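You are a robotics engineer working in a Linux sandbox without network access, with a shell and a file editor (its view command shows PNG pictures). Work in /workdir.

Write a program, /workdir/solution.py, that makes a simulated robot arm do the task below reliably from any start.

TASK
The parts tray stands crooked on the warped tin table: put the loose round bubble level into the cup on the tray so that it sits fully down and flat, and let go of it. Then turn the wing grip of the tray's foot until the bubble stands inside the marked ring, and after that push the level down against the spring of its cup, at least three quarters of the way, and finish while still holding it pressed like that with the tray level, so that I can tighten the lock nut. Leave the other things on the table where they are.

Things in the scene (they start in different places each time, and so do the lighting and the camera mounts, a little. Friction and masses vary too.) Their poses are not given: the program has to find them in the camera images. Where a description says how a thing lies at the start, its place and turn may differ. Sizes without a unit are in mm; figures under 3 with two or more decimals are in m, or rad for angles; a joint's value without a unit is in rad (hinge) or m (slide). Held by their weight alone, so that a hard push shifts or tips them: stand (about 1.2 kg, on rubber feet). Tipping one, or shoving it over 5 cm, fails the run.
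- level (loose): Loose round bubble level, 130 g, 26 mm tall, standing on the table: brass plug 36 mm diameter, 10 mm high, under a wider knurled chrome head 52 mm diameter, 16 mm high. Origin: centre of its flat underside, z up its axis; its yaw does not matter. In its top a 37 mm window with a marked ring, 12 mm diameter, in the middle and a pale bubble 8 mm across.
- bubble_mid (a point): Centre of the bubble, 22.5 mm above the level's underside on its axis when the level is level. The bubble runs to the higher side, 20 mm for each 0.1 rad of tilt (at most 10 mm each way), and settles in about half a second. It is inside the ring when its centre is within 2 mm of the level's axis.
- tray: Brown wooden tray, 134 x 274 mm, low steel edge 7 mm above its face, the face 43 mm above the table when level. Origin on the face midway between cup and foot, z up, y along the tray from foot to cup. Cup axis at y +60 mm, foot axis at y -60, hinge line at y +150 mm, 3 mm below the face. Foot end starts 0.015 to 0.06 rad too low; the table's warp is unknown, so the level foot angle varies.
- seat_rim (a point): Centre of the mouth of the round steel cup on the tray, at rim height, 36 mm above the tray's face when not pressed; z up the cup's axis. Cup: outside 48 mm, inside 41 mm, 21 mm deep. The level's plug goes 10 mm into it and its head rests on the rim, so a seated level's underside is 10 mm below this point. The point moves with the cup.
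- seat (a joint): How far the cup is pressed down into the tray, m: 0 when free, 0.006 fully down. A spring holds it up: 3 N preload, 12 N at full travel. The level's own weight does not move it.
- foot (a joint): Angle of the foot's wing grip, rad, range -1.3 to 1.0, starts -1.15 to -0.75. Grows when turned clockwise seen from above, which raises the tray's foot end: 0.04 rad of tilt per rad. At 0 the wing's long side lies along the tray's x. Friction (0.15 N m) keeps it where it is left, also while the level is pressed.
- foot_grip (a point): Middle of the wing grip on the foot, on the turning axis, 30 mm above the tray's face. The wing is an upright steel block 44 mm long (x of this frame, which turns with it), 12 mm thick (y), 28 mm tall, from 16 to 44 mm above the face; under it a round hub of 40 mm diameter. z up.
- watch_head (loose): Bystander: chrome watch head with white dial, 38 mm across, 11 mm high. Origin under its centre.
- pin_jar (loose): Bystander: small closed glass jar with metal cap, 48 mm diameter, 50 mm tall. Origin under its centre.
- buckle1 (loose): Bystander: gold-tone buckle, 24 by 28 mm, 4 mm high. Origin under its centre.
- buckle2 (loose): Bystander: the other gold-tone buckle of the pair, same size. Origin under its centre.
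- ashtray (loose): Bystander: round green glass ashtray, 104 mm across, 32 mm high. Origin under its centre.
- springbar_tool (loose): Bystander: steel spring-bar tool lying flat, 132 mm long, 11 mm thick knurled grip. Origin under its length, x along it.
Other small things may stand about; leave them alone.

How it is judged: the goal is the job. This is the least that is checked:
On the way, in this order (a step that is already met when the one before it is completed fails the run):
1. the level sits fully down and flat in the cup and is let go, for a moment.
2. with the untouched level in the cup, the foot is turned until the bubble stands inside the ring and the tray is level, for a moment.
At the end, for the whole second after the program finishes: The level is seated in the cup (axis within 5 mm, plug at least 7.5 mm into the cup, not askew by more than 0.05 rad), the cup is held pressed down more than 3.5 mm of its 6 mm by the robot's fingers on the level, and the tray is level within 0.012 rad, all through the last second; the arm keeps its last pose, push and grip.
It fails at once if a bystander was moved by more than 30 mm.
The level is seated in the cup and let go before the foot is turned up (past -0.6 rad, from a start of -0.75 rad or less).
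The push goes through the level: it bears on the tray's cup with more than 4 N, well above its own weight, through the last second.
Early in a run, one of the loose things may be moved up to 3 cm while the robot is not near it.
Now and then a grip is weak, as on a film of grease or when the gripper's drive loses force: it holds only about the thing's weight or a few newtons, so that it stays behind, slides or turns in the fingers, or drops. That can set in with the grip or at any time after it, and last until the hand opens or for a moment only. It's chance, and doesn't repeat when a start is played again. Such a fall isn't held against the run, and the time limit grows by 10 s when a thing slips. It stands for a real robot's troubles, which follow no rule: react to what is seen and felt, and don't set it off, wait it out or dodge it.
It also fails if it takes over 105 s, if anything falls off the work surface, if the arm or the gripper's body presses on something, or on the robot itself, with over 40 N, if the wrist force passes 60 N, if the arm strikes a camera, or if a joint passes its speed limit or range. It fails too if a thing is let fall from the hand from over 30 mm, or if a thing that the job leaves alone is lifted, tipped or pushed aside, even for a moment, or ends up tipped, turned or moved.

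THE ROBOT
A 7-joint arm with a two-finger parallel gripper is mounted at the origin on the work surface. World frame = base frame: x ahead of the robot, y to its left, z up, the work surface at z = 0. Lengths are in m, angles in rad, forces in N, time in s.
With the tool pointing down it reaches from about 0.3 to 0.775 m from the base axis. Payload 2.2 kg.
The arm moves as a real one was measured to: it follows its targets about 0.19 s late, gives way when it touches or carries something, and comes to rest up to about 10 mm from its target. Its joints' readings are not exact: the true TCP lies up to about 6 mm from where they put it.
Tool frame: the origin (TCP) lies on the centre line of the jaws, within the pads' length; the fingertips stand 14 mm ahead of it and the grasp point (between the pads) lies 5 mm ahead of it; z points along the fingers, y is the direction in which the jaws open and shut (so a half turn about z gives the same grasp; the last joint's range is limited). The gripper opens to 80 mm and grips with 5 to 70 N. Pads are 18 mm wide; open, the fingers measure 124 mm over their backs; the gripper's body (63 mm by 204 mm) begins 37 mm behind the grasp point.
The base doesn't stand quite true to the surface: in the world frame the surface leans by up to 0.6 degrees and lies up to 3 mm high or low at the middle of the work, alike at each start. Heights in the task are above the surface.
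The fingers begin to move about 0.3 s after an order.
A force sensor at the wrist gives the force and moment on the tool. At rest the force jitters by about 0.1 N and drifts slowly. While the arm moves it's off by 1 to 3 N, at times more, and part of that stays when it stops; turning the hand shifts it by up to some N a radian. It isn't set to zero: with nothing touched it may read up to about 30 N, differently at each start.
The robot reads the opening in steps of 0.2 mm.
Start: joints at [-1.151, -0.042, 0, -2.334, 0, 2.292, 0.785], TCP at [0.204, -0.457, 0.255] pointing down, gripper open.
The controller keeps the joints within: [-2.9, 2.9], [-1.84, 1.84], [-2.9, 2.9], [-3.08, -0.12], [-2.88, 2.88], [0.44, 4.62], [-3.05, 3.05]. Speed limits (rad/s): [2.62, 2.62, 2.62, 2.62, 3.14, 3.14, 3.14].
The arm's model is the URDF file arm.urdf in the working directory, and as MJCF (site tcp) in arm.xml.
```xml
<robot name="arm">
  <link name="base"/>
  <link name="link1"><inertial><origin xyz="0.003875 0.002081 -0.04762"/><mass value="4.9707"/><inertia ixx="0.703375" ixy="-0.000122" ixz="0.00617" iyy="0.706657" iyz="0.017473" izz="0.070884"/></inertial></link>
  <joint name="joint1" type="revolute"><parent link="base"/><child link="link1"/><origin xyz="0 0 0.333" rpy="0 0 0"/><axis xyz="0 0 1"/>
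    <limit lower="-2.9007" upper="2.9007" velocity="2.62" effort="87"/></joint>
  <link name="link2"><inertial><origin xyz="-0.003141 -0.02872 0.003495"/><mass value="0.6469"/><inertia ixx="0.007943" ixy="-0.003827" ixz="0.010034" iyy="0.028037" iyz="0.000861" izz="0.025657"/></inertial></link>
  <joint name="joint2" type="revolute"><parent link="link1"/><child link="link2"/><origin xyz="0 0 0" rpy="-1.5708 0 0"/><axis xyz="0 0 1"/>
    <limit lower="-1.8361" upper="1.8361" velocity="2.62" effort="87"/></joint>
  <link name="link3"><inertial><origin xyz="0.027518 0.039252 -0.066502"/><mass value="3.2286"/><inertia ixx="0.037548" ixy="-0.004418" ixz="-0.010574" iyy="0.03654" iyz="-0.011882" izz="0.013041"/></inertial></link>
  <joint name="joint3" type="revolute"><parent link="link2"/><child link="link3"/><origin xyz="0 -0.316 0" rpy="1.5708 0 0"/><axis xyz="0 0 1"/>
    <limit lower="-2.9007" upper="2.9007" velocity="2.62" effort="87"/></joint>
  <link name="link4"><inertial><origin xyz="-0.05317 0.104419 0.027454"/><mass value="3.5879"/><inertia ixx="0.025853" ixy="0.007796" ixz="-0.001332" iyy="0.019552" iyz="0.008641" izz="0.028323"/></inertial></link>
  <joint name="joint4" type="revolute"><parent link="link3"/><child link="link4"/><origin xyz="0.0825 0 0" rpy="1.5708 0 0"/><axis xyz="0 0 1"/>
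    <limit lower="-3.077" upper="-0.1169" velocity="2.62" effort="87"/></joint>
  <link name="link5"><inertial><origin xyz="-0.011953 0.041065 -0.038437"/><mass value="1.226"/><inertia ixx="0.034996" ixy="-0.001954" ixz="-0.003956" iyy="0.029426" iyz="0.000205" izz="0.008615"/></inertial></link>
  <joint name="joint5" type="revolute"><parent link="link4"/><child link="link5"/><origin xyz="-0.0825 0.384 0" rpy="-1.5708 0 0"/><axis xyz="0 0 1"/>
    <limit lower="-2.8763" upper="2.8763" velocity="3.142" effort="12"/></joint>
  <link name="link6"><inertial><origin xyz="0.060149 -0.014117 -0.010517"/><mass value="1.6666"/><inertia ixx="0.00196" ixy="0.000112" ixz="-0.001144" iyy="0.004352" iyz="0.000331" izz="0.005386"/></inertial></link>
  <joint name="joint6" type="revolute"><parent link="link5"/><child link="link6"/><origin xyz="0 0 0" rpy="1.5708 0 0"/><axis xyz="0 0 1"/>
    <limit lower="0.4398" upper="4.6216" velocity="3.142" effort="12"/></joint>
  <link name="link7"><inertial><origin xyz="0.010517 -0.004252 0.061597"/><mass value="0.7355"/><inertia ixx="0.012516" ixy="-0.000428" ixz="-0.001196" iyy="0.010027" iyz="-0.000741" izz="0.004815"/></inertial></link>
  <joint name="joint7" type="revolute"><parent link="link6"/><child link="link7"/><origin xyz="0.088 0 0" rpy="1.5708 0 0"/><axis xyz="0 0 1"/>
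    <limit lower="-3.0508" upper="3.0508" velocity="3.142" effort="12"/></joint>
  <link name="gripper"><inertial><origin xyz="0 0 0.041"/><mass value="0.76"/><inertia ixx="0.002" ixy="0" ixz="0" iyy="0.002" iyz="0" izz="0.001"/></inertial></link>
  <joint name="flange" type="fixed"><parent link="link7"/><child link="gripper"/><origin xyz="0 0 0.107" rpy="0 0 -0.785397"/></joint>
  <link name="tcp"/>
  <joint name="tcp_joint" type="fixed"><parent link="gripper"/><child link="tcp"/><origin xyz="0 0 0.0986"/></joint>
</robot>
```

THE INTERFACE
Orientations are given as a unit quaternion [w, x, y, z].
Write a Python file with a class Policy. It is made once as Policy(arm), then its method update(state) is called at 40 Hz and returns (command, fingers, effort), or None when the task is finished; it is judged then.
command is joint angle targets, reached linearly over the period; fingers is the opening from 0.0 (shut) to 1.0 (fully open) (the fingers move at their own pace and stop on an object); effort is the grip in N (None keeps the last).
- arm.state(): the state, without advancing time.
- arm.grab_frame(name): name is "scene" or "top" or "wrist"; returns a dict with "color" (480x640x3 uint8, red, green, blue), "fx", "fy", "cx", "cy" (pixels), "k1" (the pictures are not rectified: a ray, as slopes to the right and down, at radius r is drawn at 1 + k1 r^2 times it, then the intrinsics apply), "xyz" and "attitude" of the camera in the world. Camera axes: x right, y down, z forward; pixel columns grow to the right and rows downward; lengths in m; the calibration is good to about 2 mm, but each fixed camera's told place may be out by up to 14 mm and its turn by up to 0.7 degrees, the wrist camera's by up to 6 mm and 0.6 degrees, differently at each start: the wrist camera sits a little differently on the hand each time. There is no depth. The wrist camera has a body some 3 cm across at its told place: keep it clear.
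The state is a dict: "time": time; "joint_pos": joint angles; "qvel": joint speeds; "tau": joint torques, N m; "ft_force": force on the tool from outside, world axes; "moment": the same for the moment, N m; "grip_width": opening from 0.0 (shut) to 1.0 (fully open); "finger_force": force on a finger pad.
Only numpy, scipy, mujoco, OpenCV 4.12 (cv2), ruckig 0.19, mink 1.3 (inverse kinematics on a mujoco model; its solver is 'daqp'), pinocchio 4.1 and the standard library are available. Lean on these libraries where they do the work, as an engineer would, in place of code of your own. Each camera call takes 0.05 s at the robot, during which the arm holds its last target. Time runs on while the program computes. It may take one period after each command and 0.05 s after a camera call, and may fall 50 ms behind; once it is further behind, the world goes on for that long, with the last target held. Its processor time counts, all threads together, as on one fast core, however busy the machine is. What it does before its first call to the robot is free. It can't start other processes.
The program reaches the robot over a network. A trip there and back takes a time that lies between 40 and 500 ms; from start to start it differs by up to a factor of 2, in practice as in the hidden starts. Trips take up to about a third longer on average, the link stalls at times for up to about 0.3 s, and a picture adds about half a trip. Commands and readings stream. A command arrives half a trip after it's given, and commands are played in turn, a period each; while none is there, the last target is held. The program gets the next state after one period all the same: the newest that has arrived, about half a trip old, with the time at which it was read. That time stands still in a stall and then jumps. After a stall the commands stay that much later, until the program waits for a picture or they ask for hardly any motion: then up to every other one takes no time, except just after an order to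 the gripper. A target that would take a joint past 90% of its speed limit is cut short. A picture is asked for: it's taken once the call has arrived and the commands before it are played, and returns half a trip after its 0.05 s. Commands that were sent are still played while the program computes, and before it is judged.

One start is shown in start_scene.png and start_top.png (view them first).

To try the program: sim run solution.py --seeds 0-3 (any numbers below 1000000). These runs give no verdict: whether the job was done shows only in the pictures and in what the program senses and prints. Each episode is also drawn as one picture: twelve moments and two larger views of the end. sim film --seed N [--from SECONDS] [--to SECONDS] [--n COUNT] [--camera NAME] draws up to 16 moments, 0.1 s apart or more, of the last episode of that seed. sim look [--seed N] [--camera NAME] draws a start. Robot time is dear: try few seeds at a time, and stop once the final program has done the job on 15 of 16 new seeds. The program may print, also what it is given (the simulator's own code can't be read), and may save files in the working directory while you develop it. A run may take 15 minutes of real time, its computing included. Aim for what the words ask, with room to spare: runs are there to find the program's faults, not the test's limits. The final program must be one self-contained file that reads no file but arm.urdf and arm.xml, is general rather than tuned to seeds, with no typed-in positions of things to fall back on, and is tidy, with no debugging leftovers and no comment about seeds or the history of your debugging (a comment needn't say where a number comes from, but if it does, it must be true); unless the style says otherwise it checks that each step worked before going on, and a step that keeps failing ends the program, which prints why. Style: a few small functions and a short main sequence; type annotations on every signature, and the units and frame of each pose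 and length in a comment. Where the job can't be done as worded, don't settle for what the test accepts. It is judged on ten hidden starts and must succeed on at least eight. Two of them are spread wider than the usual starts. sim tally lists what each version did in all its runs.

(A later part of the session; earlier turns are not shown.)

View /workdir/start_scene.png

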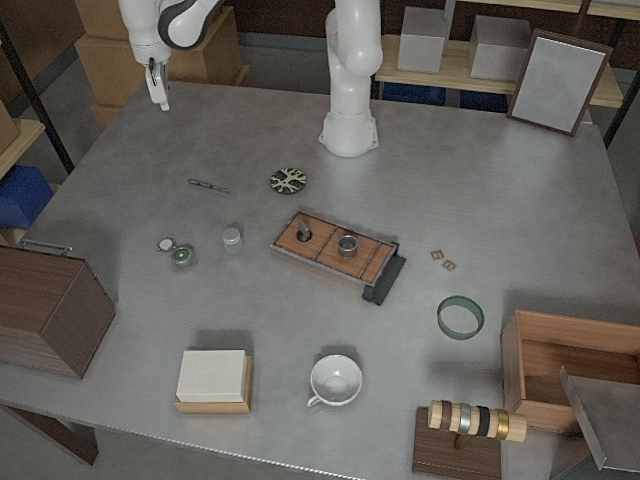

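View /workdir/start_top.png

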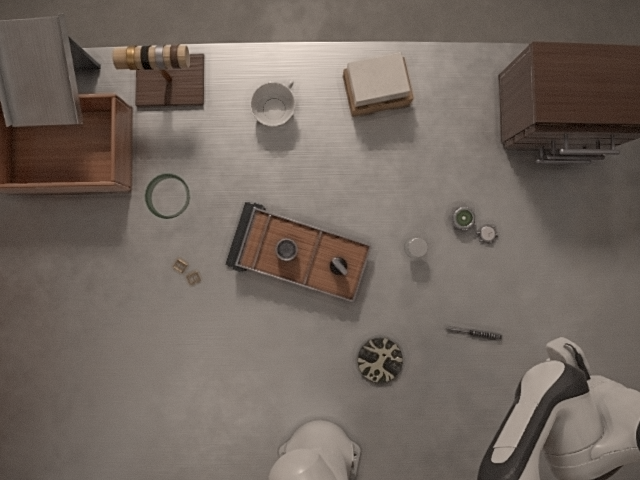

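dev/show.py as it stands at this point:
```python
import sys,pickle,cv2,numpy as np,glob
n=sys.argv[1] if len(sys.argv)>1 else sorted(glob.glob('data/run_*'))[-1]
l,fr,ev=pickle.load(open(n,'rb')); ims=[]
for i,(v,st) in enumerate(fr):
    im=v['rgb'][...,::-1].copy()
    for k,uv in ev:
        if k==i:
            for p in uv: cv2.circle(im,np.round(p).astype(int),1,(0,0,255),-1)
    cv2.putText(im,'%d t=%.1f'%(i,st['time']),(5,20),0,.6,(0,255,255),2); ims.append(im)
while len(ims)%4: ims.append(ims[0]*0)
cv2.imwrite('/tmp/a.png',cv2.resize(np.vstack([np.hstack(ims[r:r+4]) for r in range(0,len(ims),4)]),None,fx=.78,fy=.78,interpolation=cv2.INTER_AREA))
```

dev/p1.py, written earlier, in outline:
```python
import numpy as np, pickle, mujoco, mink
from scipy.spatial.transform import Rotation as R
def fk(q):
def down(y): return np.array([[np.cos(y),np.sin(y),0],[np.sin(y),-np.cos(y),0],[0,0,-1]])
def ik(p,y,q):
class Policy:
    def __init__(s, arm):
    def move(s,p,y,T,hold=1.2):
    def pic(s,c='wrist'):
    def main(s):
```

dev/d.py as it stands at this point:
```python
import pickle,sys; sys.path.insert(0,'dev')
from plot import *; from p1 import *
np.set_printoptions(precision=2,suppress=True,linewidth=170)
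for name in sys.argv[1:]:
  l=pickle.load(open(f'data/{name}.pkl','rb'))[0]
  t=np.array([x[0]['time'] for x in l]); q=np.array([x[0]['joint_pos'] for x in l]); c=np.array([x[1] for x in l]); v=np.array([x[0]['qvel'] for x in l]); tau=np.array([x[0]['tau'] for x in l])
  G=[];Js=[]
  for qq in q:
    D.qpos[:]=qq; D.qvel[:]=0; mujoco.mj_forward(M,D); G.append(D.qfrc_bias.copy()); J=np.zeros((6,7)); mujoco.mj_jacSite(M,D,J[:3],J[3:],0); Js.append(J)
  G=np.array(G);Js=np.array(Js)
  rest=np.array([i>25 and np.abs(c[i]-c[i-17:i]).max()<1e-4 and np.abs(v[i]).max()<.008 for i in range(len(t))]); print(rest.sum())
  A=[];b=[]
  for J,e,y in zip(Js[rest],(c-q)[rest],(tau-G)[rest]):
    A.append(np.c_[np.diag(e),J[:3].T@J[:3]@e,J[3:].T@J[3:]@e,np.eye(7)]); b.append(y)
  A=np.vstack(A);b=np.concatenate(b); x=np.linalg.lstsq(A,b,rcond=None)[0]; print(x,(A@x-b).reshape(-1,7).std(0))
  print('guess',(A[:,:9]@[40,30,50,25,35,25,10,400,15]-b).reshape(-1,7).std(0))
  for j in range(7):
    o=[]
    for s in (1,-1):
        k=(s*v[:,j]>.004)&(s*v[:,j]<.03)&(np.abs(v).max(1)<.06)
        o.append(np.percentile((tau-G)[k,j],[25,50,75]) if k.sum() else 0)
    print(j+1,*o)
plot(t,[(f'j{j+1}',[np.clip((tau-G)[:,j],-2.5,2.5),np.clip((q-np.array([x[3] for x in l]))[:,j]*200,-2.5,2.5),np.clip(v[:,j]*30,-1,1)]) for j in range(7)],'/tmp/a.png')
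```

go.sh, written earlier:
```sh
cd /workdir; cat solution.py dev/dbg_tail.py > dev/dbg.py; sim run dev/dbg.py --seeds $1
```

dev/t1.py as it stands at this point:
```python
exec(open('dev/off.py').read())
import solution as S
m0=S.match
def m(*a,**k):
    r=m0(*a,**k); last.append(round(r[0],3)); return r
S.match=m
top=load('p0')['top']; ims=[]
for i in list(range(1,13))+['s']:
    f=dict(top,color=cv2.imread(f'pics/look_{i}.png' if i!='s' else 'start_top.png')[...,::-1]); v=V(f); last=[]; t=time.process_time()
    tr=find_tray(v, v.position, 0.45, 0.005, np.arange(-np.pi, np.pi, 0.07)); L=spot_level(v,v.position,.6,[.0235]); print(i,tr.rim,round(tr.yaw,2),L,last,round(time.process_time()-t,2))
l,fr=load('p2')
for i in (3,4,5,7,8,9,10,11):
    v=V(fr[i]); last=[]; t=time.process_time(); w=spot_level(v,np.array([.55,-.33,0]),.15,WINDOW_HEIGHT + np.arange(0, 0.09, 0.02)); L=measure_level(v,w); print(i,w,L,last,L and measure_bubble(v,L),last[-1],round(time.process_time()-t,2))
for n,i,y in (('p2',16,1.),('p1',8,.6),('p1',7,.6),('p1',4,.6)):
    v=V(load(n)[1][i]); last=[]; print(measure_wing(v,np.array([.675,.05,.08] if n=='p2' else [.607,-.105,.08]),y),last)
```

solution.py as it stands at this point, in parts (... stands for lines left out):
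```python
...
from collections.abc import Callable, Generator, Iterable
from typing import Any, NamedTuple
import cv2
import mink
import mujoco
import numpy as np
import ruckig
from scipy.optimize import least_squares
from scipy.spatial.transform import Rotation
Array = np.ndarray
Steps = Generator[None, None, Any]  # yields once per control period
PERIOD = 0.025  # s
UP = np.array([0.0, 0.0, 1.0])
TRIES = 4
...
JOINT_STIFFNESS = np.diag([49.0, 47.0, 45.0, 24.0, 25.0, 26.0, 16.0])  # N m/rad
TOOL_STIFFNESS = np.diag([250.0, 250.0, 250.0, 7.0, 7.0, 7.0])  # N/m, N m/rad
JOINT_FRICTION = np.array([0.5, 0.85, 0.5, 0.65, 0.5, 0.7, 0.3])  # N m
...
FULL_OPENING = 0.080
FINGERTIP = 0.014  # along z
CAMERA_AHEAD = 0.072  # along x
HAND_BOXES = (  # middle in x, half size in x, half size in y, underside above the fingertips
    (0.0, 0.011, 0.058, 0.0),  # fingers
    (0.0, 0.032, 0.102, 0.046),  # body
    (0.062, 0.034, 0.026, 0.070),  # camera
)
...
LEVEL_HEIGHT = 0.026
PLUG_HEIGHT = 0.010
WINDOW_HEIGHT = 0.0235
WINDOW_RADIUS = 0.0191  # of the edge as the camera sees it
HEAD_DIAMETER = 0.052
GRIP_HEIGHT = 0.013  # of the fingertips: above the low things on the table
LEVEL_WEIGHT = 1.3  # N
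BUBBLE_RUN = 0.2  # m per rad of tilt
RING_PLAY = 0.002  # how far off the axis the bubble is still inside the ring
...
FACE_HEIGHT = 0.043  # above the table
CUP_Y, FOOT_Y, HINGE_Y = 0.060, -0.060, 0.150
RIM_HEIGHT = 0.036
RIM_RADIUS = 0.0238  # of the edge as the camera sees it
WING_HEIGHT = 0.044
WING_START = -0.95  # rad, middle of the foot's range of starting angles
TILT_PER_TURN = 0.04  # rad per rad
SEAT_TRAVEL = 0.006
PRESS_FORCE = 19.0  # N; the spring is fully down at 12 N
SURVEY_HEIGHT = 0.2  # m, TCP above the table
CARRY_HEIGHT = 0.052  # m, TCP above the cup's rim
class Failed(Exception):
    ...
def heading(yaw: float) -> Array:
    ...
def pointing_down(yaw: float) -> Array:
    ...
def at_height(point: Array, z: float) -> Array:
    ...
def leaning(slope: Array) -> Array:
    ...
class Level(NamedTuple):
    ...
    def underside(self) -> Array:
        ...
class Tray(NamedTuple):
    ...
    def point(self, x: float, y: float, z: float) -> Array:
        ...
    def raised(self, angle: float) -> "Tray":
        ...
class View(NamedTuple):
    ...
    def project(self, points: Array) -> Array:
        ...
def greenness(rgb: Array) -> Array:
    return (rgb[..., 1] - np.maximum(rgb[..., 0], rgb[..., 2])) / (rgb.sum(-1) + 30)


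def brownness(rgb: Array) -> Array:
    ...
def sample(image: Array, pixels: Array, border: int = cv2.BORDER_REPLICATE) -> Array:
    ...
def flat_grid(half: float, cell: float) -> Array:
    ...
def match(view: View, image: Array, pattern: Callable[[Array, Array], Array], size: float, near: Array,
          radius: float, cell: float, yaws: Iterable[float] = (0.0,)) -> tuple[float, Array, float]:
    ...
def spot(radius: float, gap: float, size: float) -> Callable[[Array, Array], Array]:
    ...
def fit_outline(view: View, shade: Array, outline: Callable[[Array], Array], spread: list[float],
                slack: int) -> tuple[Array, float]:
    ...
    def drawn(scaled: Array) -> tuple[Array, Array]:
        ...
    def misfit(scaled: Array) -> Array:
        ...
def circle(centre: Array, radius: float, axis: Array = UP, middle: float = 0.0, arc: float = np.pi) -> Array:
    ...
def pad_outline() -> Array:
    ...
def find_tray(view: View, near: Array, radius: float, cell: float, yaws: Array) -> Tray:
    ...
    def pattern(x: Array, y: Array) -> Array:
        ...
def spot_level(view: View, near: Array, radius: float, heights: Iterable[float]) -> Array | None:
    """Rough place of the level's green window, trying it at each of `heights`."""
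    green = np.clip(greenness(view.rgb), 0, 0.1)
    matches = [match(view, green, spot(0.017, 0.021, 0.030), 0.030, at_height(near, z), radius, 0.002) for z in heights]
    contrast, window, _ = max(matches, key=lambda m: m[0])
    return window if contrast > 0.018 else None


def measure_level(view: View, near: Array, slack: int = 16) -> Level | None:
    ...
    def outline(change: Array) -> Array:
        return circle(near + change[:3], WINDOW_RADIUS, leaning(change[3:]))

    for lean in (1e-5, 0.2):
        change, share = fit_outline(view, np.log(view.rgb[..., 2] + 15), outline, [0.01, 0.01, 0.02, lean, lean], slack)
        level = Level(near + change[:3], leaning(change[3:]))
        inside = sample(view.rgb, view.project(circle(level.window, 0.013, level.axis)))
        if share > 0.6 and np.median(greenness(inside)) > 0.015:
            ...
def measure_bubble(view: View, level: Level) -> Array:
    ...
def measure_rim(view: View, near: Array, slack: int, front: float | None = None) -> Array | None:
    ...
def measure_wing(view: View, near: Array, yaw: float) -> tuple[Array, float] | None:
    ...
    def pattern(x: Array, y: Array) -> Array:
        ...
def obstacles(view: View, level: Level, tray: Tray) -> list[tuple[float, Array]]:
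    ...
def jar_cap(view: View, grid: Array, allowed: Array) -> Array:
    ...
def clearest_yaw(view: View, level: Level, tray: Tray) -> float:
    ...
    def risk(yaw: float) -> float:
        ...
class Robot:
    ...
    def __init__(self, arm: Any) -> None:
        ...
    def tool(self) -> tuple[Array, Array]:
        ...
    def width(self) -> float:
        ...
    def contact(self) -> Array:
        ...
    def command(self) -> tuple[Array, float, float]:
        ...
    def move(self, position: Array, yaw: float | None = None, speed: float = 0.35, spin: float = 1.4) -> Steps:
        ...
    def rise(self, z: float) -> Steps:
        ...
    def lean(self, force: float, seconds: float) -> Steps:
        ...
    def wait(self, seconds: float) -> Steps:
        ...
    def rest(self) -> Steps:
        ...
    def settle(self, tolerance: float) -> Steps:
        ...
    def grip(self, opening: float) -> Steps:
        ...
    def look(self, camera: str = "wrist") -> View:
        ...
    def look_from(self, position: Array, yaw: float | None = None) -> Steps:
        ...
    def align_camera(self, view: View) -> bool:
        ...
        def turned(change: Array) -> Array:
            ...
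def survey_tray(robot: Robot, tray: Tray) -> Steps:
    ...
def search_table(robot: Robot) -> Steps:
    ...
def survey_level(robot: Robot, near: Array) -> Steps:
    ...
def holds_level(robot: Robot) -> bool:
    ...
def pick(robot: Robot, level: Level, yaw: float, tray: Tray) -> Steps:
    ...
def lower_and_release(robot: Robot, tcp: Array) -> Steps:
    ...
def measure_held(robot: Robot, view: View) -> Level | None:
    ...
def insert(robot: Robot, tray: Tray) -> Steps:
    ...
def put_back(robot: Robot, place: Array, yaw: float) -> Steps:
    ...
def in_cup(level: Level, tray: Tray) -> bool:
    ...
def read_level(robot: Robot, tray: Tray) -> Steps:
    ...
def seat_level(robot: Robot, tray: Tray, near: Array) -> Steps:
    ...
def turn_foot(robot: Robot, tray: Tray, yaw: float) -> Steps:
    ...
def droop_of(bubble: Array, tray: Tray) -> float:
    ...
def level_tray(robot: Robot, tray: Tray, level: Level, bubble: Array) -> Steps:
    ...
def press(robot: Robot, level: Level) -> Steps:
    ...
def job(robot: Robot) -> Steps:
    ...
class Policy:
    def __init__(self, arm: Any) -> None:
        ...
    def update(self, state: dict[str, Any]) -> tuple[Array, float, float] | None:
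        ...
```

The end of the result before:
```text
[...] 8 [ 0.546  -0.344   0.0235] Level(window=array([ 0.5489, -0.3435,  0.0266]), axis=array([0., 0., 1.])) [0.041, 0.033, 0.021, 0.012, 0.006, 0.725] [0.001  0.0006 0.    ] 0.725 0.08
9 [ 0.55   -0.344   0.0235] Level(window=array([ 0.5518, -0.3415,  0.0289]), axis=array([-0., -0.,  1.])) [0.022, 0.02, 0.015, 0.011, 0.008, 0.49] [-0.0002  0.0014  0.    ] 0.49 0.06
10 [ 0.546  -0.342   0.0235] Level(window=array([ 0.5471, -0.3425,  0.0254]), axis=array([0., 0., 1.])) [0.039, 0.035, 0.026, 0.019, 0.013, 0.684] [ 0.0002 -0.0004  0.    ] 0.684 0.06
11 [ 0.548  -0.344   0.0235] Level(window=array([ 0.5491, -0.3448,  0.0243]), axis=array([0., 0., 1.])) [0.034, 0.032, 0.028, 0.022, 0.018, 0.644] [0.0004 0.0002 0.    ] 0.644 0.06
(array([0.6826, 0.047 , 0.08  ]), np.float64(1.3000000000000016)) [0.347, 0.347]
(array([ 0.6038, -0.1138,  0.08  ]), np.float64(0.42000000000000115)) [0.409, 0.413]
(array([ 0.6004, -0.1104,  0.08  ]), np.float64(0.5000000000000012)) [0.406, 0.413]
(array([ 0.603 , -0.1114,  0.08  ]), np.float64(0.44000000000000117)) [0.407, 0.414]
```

```bash
cd /workdir; cat > dev/t2.py <<'E'
exec(open('dev/off.py').read())
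top=load('p0')['top']
fs={'a':lambda r,g,b:g-b-1.5*np.maximum(r-g,0),'b':lambda r,g,b:2*g-r-b,'c':lambda r,g,b:np.minimum(g-b,2*g-r-b),'d':lambda r,g,b:np.minimum(g-b,3*g-2*r-b)}
for i in list(range(1,13))+['s']:
    f=dict(top,color=cv2.imread(f'pics/look_{i}.png' if i!='s' else 'start_top.png')[...,::-1]); v=V(f); o=[]
    for k,fn in fs.items():
        g=np.clip(fn(*np.moveaxis(cv2.GaussianBlur(v.rgb,(0,0),.7),-1,0))/(v.rgb.sum(-1)+30),0,.15)
        c,p,_=match(v,g,spot(.017,.021,.03),.03,at_height(v.position,.0235),.6,.002)
        cv2.circle(g,v.project(p).astype(int),14,0,-1)
        c2,p2,_=match(v,g,spot(.017,.021,.03),.03,at_height(v.position,.0235),.6,.002)
        o.append(f'{k} {c:.3f} {c2:.3f} {p[:2].round(2)}{p2[:2].round(2)}')
    print(i,*o)
E
python dev/t2.py
```

```text
1 a 0.079 0.028 [ 0.57 -0.23][0.6  0.43] b 0.096 0.036 [ 0.57 -0.23][0.6  0.43] c 0.078 0.029 [ 0.57 -0.23][0.61 0.43] d 0.080 0.027 [ 0.57 -0.23][0.6  0.43]
2 a 0.056 0.025 [ 0.56 -0.32][0.58 0.38] b 0.061 0.031 [ 0.56 -0.32][0.57 0.38] c 0.051 0.022 [ 0.56 -0.32][0.58 0.38] d 0.060 0.026 [ 0.56 -0.32][0.57 0.38]
3 a 0.075 0.015 [ 0.64 -0.28][0.55 0.38] b 0.086 0.019 [ 0.64 -0.28][0.55 0.37] c 0.073 0.018 [ 0.64 -0.28][ 0.19 -0.13] d 0.075 0.015 [ 0.64 -0.28][0.55 0.38]
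4 a 0.075 0.018 [ 0.54 -0.31][0.55 0.39] b 0.089 0.021 [ 0.54 -0.31][0.55 0.39] c 0.075 0.018 [ 0.54 -0.31][ 0.2  -0.16] d 0.075 0.017 [ 0.54 -0.31][0.55 0.39]
5 a 0.075 0.023 [ 0.56 -0.33][0.58 0.37] b 0.087 0.030 [ 0.56 -0.33][0.57 0.37] c 0.075 0.023 [ 0.56 -0.33][0.58 0.37] d 0.074 0.022 [ 0.56 -0.33][0.57 0.37]
6 a 0.065 0.015 [ 0.58 -0.43][ 0.2  -0.14] b 0.076 0.019 [ 0.58 -0.43][0.56 0.38] c 0.064 0.017 [ 0.58 -0.43][ 0.2  -0.14] d 0.065 0.016 [ 0.58 -0.43][0.56 0.38]
7 a 0.058 0.018 [ 0.39 -0.24][0.6  0.38] b 0.064 0.021 [ 0.39 -0.24][0.6  0.38] c 0.059 0.019 [ 0.39 -0.24][0.6  0.38] d 0.058 0.017 [ 0.39 -0.24][0.6  0.38]
8 a 0.071 0.017 [ 0.59 -0.19][0.56 0.36] b 0.086 0.026 [ 0.59 -0.19][0.56 0.36] c 0.069 0.018 [ 0.59 -0.19][0.56 0.36] d 0.071 0.017 [ 0.59 -0.19][0.56 0.36]
9 a 0.074 0.023 [ 0.55 -0.22][0.6  0.42] b 0.090 0.031 [ 0.55 -0.22][0.6  0.43] c 0.070 0.021 [ 0.55 -0.22][0.6  0.42] d 0.077 0.025 [ 0.55 -0.22][0.6  0.43]
10 a 0.076 0.021 [ 0.58 -0.43][0.58 0.4 ] b 0.081 0.024 [ 0.58 -0.43][0.58 0.4 ] c 0.074 0.023 [ 0.58 -0.43][0.58 0.4 ] d 0.076 0.020 [ 0.58 -0.43][0.58 0.4 ]
11 a 0.065 0.014 [ 0.45 -0.27][0.64 0.39] b 0.077 0.016 [ 0.45 -0.27][0.63 0.39] c 0.065 0.015 [ 0.45 -0.27][0.64 0.39] d 0.066 0.013 [ 0.45 -0.27][0.64 0.39]
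12 a 0.081 0.026 [ 0.4  -0.25][0.58 0.35] b 0.090 0.032 [ 0.4  -0.25][0.58 0.35] c 0.076 0.026 [ 0.4  -0.25][0.59 0.35] d 0.082 0.025 [ 0.4  -0.25][0.58 0.35]
s a 0.079 0.018 [ 0.56 -0.34][0.61 0.38] b 0.091 0.021 [ 0.56 -0.34][0.6  0.38] c 0.079 0.019 [ 0.56 -0.34][0.61 0.38] d 0.079 0.017 [ 0.56 -0.34][0.6  0.38]
```

```bash
cd /workdir; python - <<'E'
s=open('solution.py').read()
s=s.replace("    return (rgb[..., 1] - np.maximum(rgb[..., 0], rgb[..., 2])) / (rgb.sum(-1) + 30)","    red, green, blue = np.moveaxis(rgb, -1, 0)\n    return (green - blue - 1.5 * np.maximum(red - green, 0)) / (red + green + blue + 30)")
s=s.replace("green = np.clip(greenness(view.rgb), 0, 0.1)","green = np.clip(greenness(cv2.GaussianBlur(view.rgb, (0, 0), 0.7)), 0, 0.15)")
s=s.replace("contrast > 0.018","contrast > 0.025").replace("np.median(greenness(inside)) > 0.015","np.median(greenness(inside)) > 0.025")
open('solution.py','w').write(s)
E
bash dev/go.sh 0; python dev/show.py
```

View /tmp/a.png

```text
seed 0: ran (50.45 s, 0.79 s of it while the program computed)
  peaks (forces smoothed over 0.04 s; joint_speed as a share of its limit): {'wrist_N': 23.63, 'joint_speed': 0.53}
  printed:
      0.3 find_tray T[649.4   8.9  79. ] yaw -0.34 droop 0.000 [0.809]
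      0.3 spot_level [ 569.3 -225.6   23.5] [0.077]
      1.2 align [-2.3 -7.   3.4] [0.79] trip 0.24
      4.3 find_tray T[647.2   9.7  79. ] yaw -0.30 droop 0.000 [0.811]
      4.3 measure_rim [646.8   6.2  75.4] [0.95]
      6.7 spot_level [ 577.3 -217.6   23.5] [0.085, 0.08, 0.069, 0.056, 0.045]
      6.7 measure_level L[ 575.4 -216.9   17.8] ax[-0. -0.] [1.0]
      6.7 jar_cap [ 445.4 -196.9   50. ]
      6.7 clearest_yaw -1.860 []
     10.9 spot_level [ 575.4 -214.9   17.8] [0.084]
     10.9 measure_level L[ 576.  -216.9   21. ] ax[-0. -0.] [0.9]
     12.9 settle -> True tcp [ 575.7 -217.7   25.3] err [-0.4 -0.8  0.7] F [-0.2 -0.2  0.1] w 72.1
     13.9 grip -> None tcp [ 576.  -217.8   25.5] err [-0.  -0.9  1. ] F [ 0.  -0.3 -0.2] w 50.5
     15.0 pick -> True tcp [ 583.1 -220.3   82.7] err [  7.   -3.4 -44.7] F [-0.5  0.3 -1.5] w 50.5
     17.9 measure_level L[648.2   6.9 127.7] ax[-61.3 -26.9] [0.53, 0.76]
     17.9 measure_bubble [1.6 1.  0. ] [0.823]
     17.9 measure_rim [646.6   5.5  75.4] [0.95]
     21.0 settle -> True tcp [646.8   6.5 107. ] err [ 0.4  0.5 -0.4] F [0.1 0.2 0.1] w 50.5
     23.6 grip -> None tcp [643.6   6.5  86.5] err [-2.9  0.5 -4.9] F [0.4 0.3 1.7] w 72.1
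     23.7 lower_and_release -> True tcp [643.6   6.5  86.4] err [-2.9  0.5 -4.9] F [0.2 0.3 1.4] w 72.1
     23.7 insert -> True tcp [643.6   6.5  86.4] err [-2.9  0.5 -4.9] F [0.2 0.3 1.4] w 72.1
     26.4 measure_level L[645.8   7.3  87.3] ax[-0. -0.] [1.0]
     26.4 measure_bubble [2.8 7.2 0. ] [0.731]
     29.1 measure_wing ([ 607.1 -107.2   78.8], 0.428) [0.46, 0.468]
     32.9 settle -> True tcp [ 607.1 -106.9   74. ] err [0.  0.3 0.2] F [-0.6  0.2  0.3] w 56.0
     34.1 grip -> None tcp [ 607.1 -107.    74. ] err [0.  0.2 0.2] F [-0.5  0.   0.7] w 11.9
     37.9 grip -> None tcp [ 607.  -107.4   81.3] err [-0.  -0.3 -0.6] F [0.4 0.6 0.1] w 56.0
     37.9 turn_foot -> -0.535 tcp [ 607.  -107.4   81.3] err [-0.  -0.3 -0.6] F [0.4 0.6 0.1] w 56.0
     40.8 measure_level L[646.4   9.   91. ] ax[-0. -0.] [1.0]
     40.8 measure_bubble [0.8 0.2 0. ] [0.753]
     44.0 settle -> True tcp [646.6   9.1 112.5] err [0.2 0.1 0. ] F [ 0.  -0.6 -0.2] w 12.1
     44.9 grip -> None tcp [646.6   9.  112.5] err [ 0.2 -0.   0. ] F [-0.  -0.4 -0.4] w 12.1
    Stopped: the level went down 3.5 mm under 21 N.
    data/run_17992183780.pkl
seed 0 drawn, picture: /workdir/pics/film_4_0.png
1 run
```

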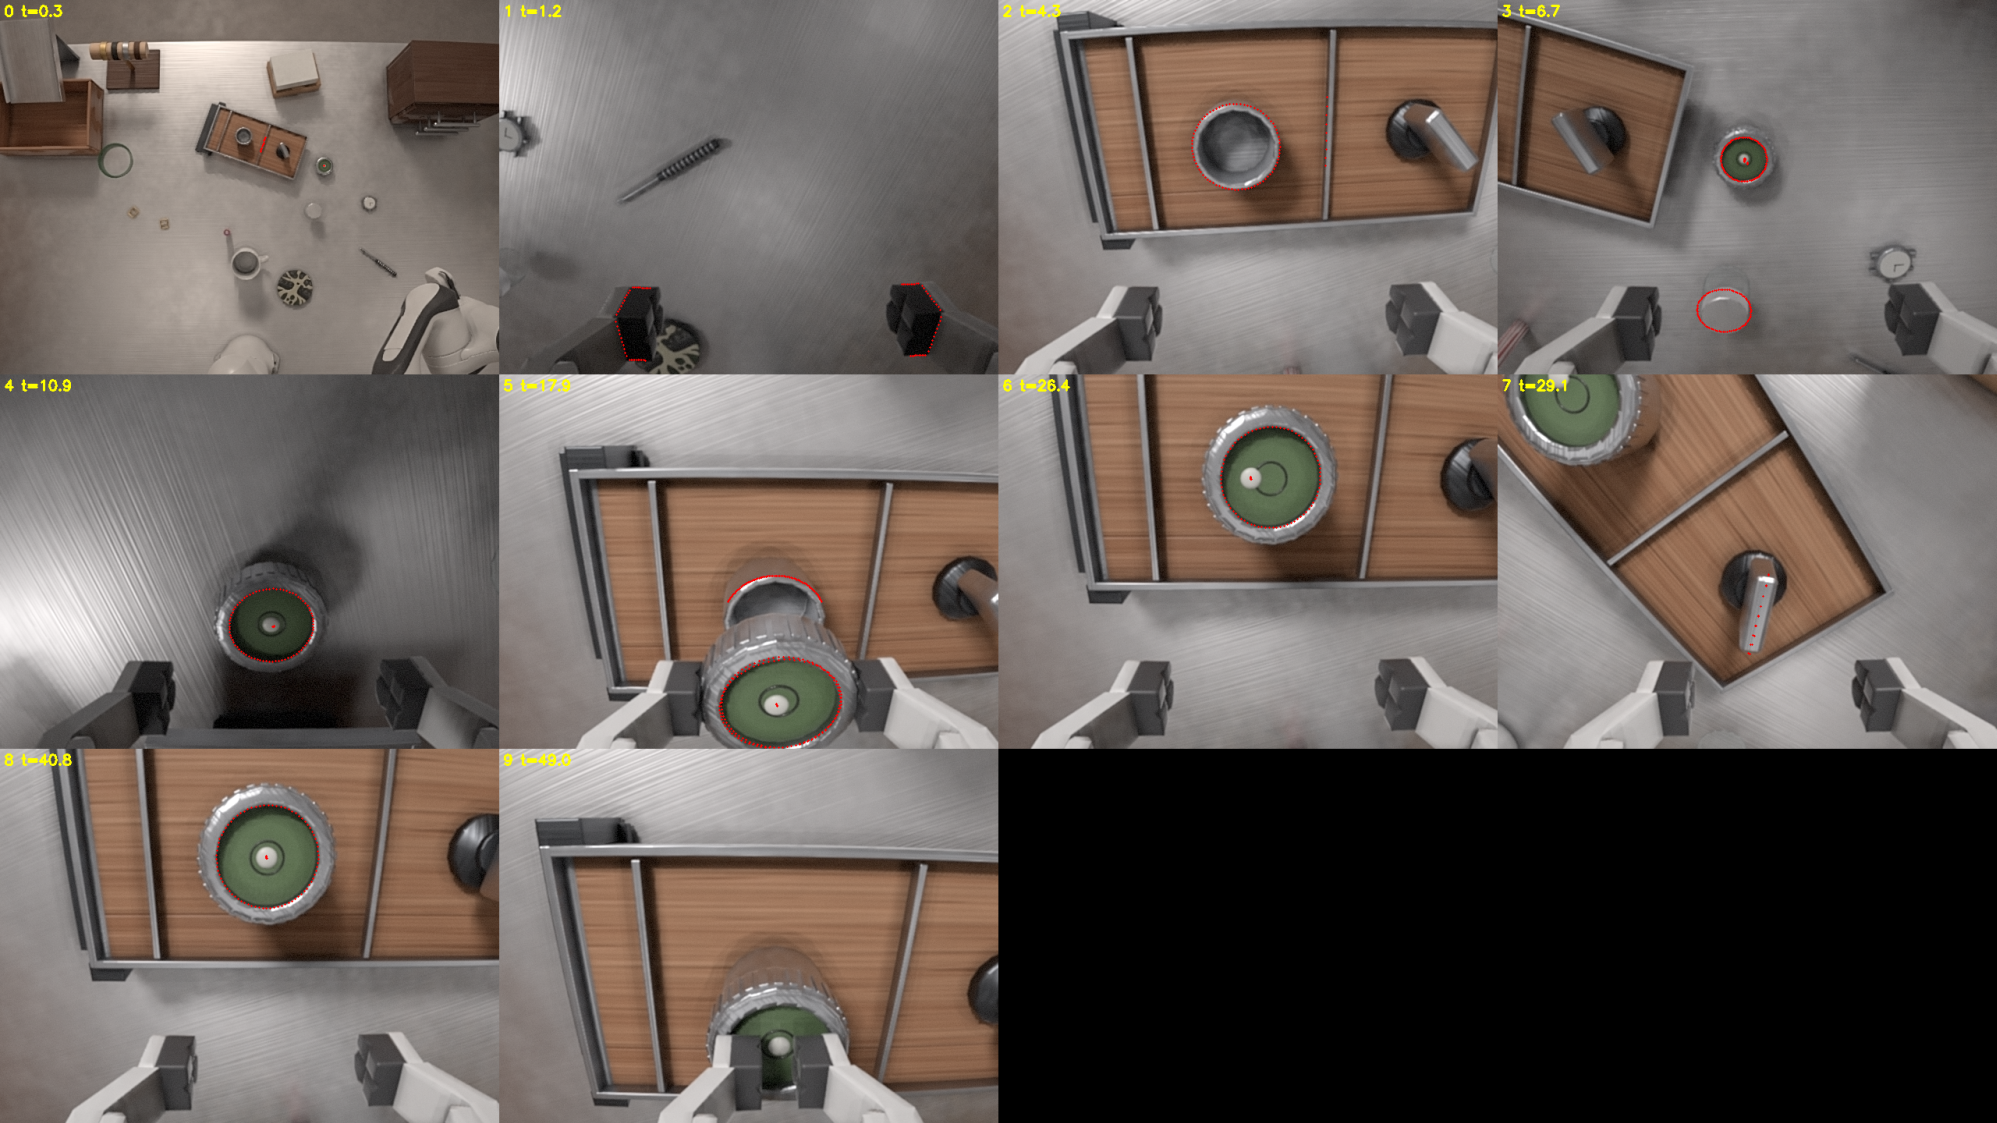

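```bash
cd /workdir; cat > dev/tr.py <<'E'
import pickle,sys,glob; sys.path.insert(0,'dev')
from p1 import *
np.set_printoptions(precision=1,suppress=True,linewidth=170)
n=sys.argv[1]; l,fr,ev=pickle.load(open(n,'rb'))
for a,b in zip(sys.argv[2::2],sys.argv[3::2]):
  k=0
  for st,c,pose,q in l:
    if float(a)<st['time']<float(b):
        k+=1
        if k%3==0:
            p,Rt=fk(st['joint_pos']); print('%.2f'%st['time'],pose[:3]*1e3,p*1e3,Rt[:2,2]*1e3,st['ft_force'],'%.1f %.1f'%(st['grip_width']*80,st['finger_force']))
  print()
E
python dev/tr.py data/run_17992183780.pkl 20.8 23.8 44.8 49.5; python dev/d.py run_17992183780 >/dev/null
python -c "
import pickle,cv2,numpy as np
l,fr,ev=pickle.load(open('data/run_17992183780.pkl','rb'))
im=cv2.resize(fr[5][0]['rgb'][240:480,220:500,::-1],None,fx=4,fy=4,interpolation=cv2.INTER_CUBIC)
for (k,uv),c in zip([e for e in ev if e[0]==5],[(0,0,255),(255,0,0),(0,255,255),(0,255,255)]):
  for p in uv: cv2.circle(im,np.round((p-[220,240])*4+1.5).astype(int),2,c,-1)
cv2.imwrite('/tmp/b.png',im)"
```

View /tmp/b.png

```text
20.88 [646.4   6.  107.3] [647.    6.5 107.2] [0.8 0.8] [  6.4  13.3 -24.3] 50.5 40.0
20.94 [646.4   6.  107.3] [646.9   6.5 107. ] [0.5 0.8] [  6.1  13.3 -24.5] 50.5 40.0
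21.03 [646.4   6.  107.2] [646.8   6.5 106.9] [0.2 0.8] [  6.2  13.6 -24.4] 50.5 40.0
21.08 [646.4   6.  106.1] [646.7   6.5 106.9] [0.2 0.8] [  6.1  13.4 -24.4] 50.5 40.0
21.18 [646.4   6.  103.9] [646.7   6.5 106.9] [0.2 0.8] [  6.   13.6 -24.3] 50.5 40.0
21.25 [646.4   6.  101.7] [646.7   6.5 106.9] [0.2 0.8] [  6.2  13.6 -24.5] 50.5 40.0
21.32 [646.4   6.   99.4] [646.7   6.5 106.9] [0.2 0.8] [  6.3  13.5 -24.5] 50.5 40.0
21.41 [646.4   6.   97.2] [646.7   6.5 106.9] [0.1 0.8] [  6.   13.9 -24.1] 50.5 40.0
21.47 [646.4   6.   94.9] [646.6   6.5 106.8] [-0.2  0.8] [  6.1  13.5 -24.4] 50.5 40.0
21.54 [646.4   6.   92.7] [646.3   6.5 106.4] [-0.9  0.8] [  5.9  13.7 -24.2] 50.5 40.0
21.63 [646.4   6.   91.5] [646.2   6.5 105.3] [-1.1  0.8] [  6.3  13.7 -24.4] 50.5 40.0
21.70 [646.4   6.   91.3] [646.2   6.5 103.9] [-1.   0.8] [  5.9  13.5 -24.2] 50.5 40.0
21.77 [646.4   6.   91.3] [646.1   6.5 102.1] [-1.1  0.8] [  6.5  14.3 -23.8] 50.5 40.0
21.86 [646.4   6.   91.3] [645.9   6.5  99.3] [-1.3  0.8] [  6.4  13.3 -23.8] 50.5 40.0
21.93 [646.4   6.   91.3] [645.8   6.5  97.1] [-1.3  0.8] [  6.3  14.  -23.5] 50.5 40.0
22.00 [646.4   6.   91.3] [645.6   6.5  94.8] [-1.6  0.8] [  5.9  13.9 -24. ] 50.5 40.0
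22.07 [646.4   6.   91.3] [645.5   6.5  93.2] [-1.8  0.8] [  6.1  13.8 -21.8] 50.5 40.0
22.15 [646.4   6.   91.3] [645.6   6.5  93. ] [-1.1  0.8] [  5.7  13.7 -21.5] 50.5 40.0
22.15 [646.4   6.   91.3] [645.6   6.5  93. ] [-1.1  0.8] [  5.7  13.7 -21.5] 50.5 40.0
22.15 [646.4   6.   91.3] [645.6   6.5  93. ] [-1.1  0.8] [  5.7  13.7 -21.5] 50.5 40.0
22.37 [646.4   6.   91.3] [645.5   6.5  92.1] [-1.3  0.8] [  6.5  14.5 -20.2] 50.5 40.0
22.46 [646.4   6.   91.3] [645.5   6.5  92.1] [-1.3  0.8] [  6.5  14.4 -20.2] 50.5 40.0
22.49 [646.4   6.   91.3] [645.5   6.5  92.1] [-1.3  0.8] [  6.5  14.2 -20.3] 50.5 40.0
22.60 [646.4   6.   91.3] [645.5   6.5  92.1] [-1.3  0.8] [  6.4  14.3 -20.1] 50.5 40.0
22.68 [646.4   6.   91.3] [645.5   6.5  92.1] [-1.3  0.8] [  6.4  13.9 -20.2] 50.5 40.0
22.73 [646.4   6.   91.3] [645.5   6.5  92.1] [-1.3  0.8] [  6.3  14.4 -20.2] 50.5 40.0
22.83 [646.4   6.   91.3] [645.5   6.5  92.1] [-1.3  0.8] [  6.6  14.3 -20. ] 50.5 40.0
22.91 [646.4   6.   91.3] [645.5   6.5  92.1] [-1.3  0.8] [  6.3  14.4 -20.2] 50.5 40.0
22.98 [646.4   6.   91.3] [645.5   6.5  92.1] [-1.3  0.8] [  6.6  14.5 -20.1] 50.7 21.7
23.06 [646.4   6.   91.3] [645.2   6.5  91.3] [-2.5  0.8] [  6.   13.4 -22.3] 56.0 0.0
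23.12 [646.4   6.   91.3] [644.7   6.5  89.8] [-4.8  0.8] [  5.9  13.7 -22.5] 62.1 0.0
23.21 [646.4   6.   91.3] [644.    6.5  88. ] [-7.5  0.7] [  5.8  14.1 -23.1] 69.6 0.0
23.27 [646.4   6.   91.3] [643.7   6.5  87. ] [-8.7  0.7] [  5.9  13.9 -23.3] 71.4 0.0
23.36 [646.4   6.   91.3] [643.6   6.5  86.5] [-9.3  0.7] [  6.2  13.9 -23.1] 71.9 0.0
23.43 [646.4   6.   91.3] [643.5   6.5  86.4] [-9.3  0.7] [  6.2  13.8 -22.9] 72.1 0.0
23.49 [646.4   6.   91.3] [643.6   6.5  86.5] [-9.3  0.8] [  6.3  14.  -22.9] 72.1 0.0
23.57 [646.4   6.   91.3] [643.6   6.5  86.4] [-9.3  0.7] [  6.3  13.7 -23.1] 72.1 0.0
23.64 [646.4   6.   91.3] [643.6   6.5  86.5] [-9.2  0.7] [  6.1  13.7 -23. ] 72.1 0.0
23.73 [646.4   6.   91.4] [643.6   6.5  86.4] [-9.3  0.7] [  6.   13.6 -23. ] 72.1 0.0

44.86 [646.4   9.  112.5] [646.6   9.  112.5] [0.1 0.2] [  6.1  13.5 -23. ] 12.1 0.0
44.94 [646.4   9.  112.2] [646.6   9.  112.5] [0.  0.2] [  6.1  13.5 -23.1] 12.1 0.0
45.01 [646.4   9.  110.9] [646.6   9.  112.5] [0.  0.2] [  6.1  13.4 -23.1] 12.1 0.0
45.06 [646.4   9.  109.4] [646.6   9.  112.5] [0.1 0.2] [  6.   13.4 -22.9] 12.1 0.0
45.15 [646.4   9.  107.9] [646.6   9.  112.5] [0.  0.2] [  6.   13.5 -23.3] 12.1 0.0
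45.24 [646.4   9.  106.4] [646.6   9.  112.5] [0.1 0.2] [  6.1  13.3 -23. ] 12.1 0.0
45.32 [646.4   9.  104.9] [646.6   9.  112.4] [0.  0.2] [  6.2  13.6 -23.2] 12.1 0.0
45.35 [646.4   9.  103.4] [646.5   9.  112.4] [-0.1  0.2] [  6.1  13.3 -22.9] 12.1 0.0
45.46 [646.4   9.  102. ] [646.5   9.  111.5] [-0.1  0.2] [  6.   13.5 -23.1] 12.1 0.0
45.54 [646.4   9.  101.5] [646.6   9.  110.5] [0.3 0.2] [  5.6  13.1 -21.5] 12.1 0.9
45.56 [646.4   9.  101.5] [646.6   9.  110.4] [0.4 0.2] [  5.4  13.2 -21.1] 12.1 1.0
45.68 [646.4   9.  101.5] [646.7   9.  110. ] [1.2 0.3] [  5.1  13.6 -20.5] 12.1 1.2
45.77 [646.4   9.  101.5] [646.8   9.  109.7] [1.8 0.3] [  5.1  13.8 -20. ] 12.1 1.4
45.83 [646.4   9.  101.5] [646.9   9.  109.3] [2.3 0.3] [  5.4  13.6 -19.6] 12.1 1.7
45.92 [646.4   9.  101.5] [647.   9. 109.] [2.9 0.2] [  5.1  14.  -19.2] 12.1 1.9
45.98 [646.4   9.  101.5] [647.1   9.  108.9] [3.3 0.3] [  5.3  13.8 -19.1] 12.1 2.0
46.05 [646.4   9.  101.5] [647.1   9.  108.6] [3.1 0.3] [  5.7  13.6 -18.5] 12.1 2.2
46.10 [646.4   9.  101.5] [647.    9.  108.1] [3.  0.3] [  5.5  13.7 -17.5] 12.1 2.6
46.20 [646.4   9.  101.5] [646.9   9.  106.7] [2.8 0.3] [  6.3  13.5 -15.9] 12.1 3.6
46.29 [646.4   9.  101.5] [646.9   9.  105.5] [2.7 0.3] [  6.6  13.7 -14.6] 12.1 4.4
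46.34 [646.4   9.  101.5] [646.8   9.1 105. ] [2.6 0.3] [  6.3  13.9 -14. ] 12.1 4.7
46.42 [646.4   9.  101.5] [646.9   9.1 104.3] [2.9 0.3] [  5.8  13.8 -10.2] 12.1 6.6
46.49 [646.4   9.  101.5] [646.9   9.  104.3] [2.9 0.3] [  5.2  13.8 -10.2] 12.1 6.5
46.59 [646.4   9.  101.5] [646.8   9.1 104.2] [2.7 0.4] [ 5.1 13.8 -7.3] 12.1 7.9
46.65 [646.4   9.  101.5] [646.8   9.  104.2] [2.7 0.4] [ 5.  13.7 -5.8] 12.1 8.5
46.73 [646.4   9.  101.5] [646.8   9.1 104.1] [2.5 0.4] [ 5.1 13.6 -4.2] 12.1 9.5
46.81 [646.4   9.  101.5] [646.8   9.1 104. ] [2.4 0.4] [ 5.  13.8 -2.4] 12.1 10.3
46.89 [646.4   9.  101.5] [646.7   9.  103.9] [2.2 0.4] [ 4.8 13.7 -0.5] 12.1 11.2
46.97 [646.4   9.  101.5] [646.7   9.1 103.8] [2.2 0.4] [ 4.8 13.8  0.5] 12.1 11.8
47.03 [646.4   9.  101.5] [646.7   9.1 103.8] [2.2 0.4] [ 4.9 13.9  0.6] 12.1 11.8
47.12 [646.4   9.  101.5] [646.7   9.1 103.8] [2.2 0.3] [ 4.9 13.6  0.5] 12.1 11.8
47.19 [646.4   9.  101.5] [646.7   9.1 103.8] [2.1 0.3] [ 4.9 13.9  0.4] 12.1 11.8
47.26 [646.4   9.  101.5] [646.7   9.1 103.8] [2.2 0.4] [ 4.8 13.7  0.6] 12.1 11.8
47.34 [646.4   9.  101.5] [646.7   9.1 103.8] [2.1 0.4] [ 4.8 13.7  0.5] 12.1 11.8
47.41 [646.4   9.  101.5] [646.7   9.1 103.8] [2.2 0.4] [ 4.8 13.7  0.6] 12.1 11.8
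47.49 [646.4   9.  101.5] [646.7   9.1 103.8] [2.1 0.4] [ 4.9 13.7  0.4] 12.1 11.8
47.56 [646.4   9.  101.5] [646.7   9.1 103.9] [2.2 0.4] [ 4.9 13.7  0.4] 12.1 11.8
47.62 [646.4   9.  101.5] [646.7   9.1 103.8] [2.1 0.4] [ 4.9 13.8  0.4] 12.1 11.8
47.71 [646.4   9.  101.5] [646.7   9.1 103.8] [2.2 0.4] [ 4.7 13.8  0.5] 12.1 11.8
47.79 [646.4   9.  101.5] [646.7   9.1 103.8] [2.2 0.4] [ 4.8 13.8  0.5] 12.1 11.8
47.83 [646.4   9.  101.5] [646.7   9.1 103.8] [2.1 0.4] [ 4.7 13.7  0.4] 12.1 11.8
47.92 [646.4   9.  101.5] [646.7   9.1 103.9] [2.3 0.4] [ 4.8 13.6 -0.1] 12.1 11.5
48.01 [646.4   9.  101.5] [646.8   9.1 103.9] [2.3 0.4] [ 4.5 13.7 -0.4] 12.1 11.4
48.09 [646.4   9.  101.5] [646.8   9.1 103.9] [2.3 0.4] [ 4.6 13.7 -0.8] 12.1 11.2
48.15 [646.4   9.  101.5] [646.8   9.1 103.9] [2.4 0.4] [ 4.2 13.5 -0.8] 12.1 11.1
48.23 [646.4   9.  101.5] [646.8   9.1 103.9] [2.4 0.4] [ 4.1 13.5 -1.4] 12.1 10.9
48.30 [646.4   9.  101.5] [646.8   9.1 104. ] [2.5 0.3] [ 4.  13.5 -1.5] 12.1 10.7
48.38 [646.4   9.  101.5] [646.9   9.1 104. ] [2.5 0.4] [ 3.8 13.5 -1.9] 12.1 10.6
48.47 [646.4   9.  101.5] [646.9   9.1 104. ] [2.5 0.4] [ 3.8 13.5 -2.2] 12.1 10.4
48.54 [646.4   9.  101.5] [646.9   9.1 104. ] [2.6 0.4] [ 3.8 13.5 -2.1] 12.1 10.4
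48.62 [646.4   9.  101.5] [646.9   9.1 104. ] [2.5 0.4] [ 3.8 13.4 -2.2] 12.1 10.4
```

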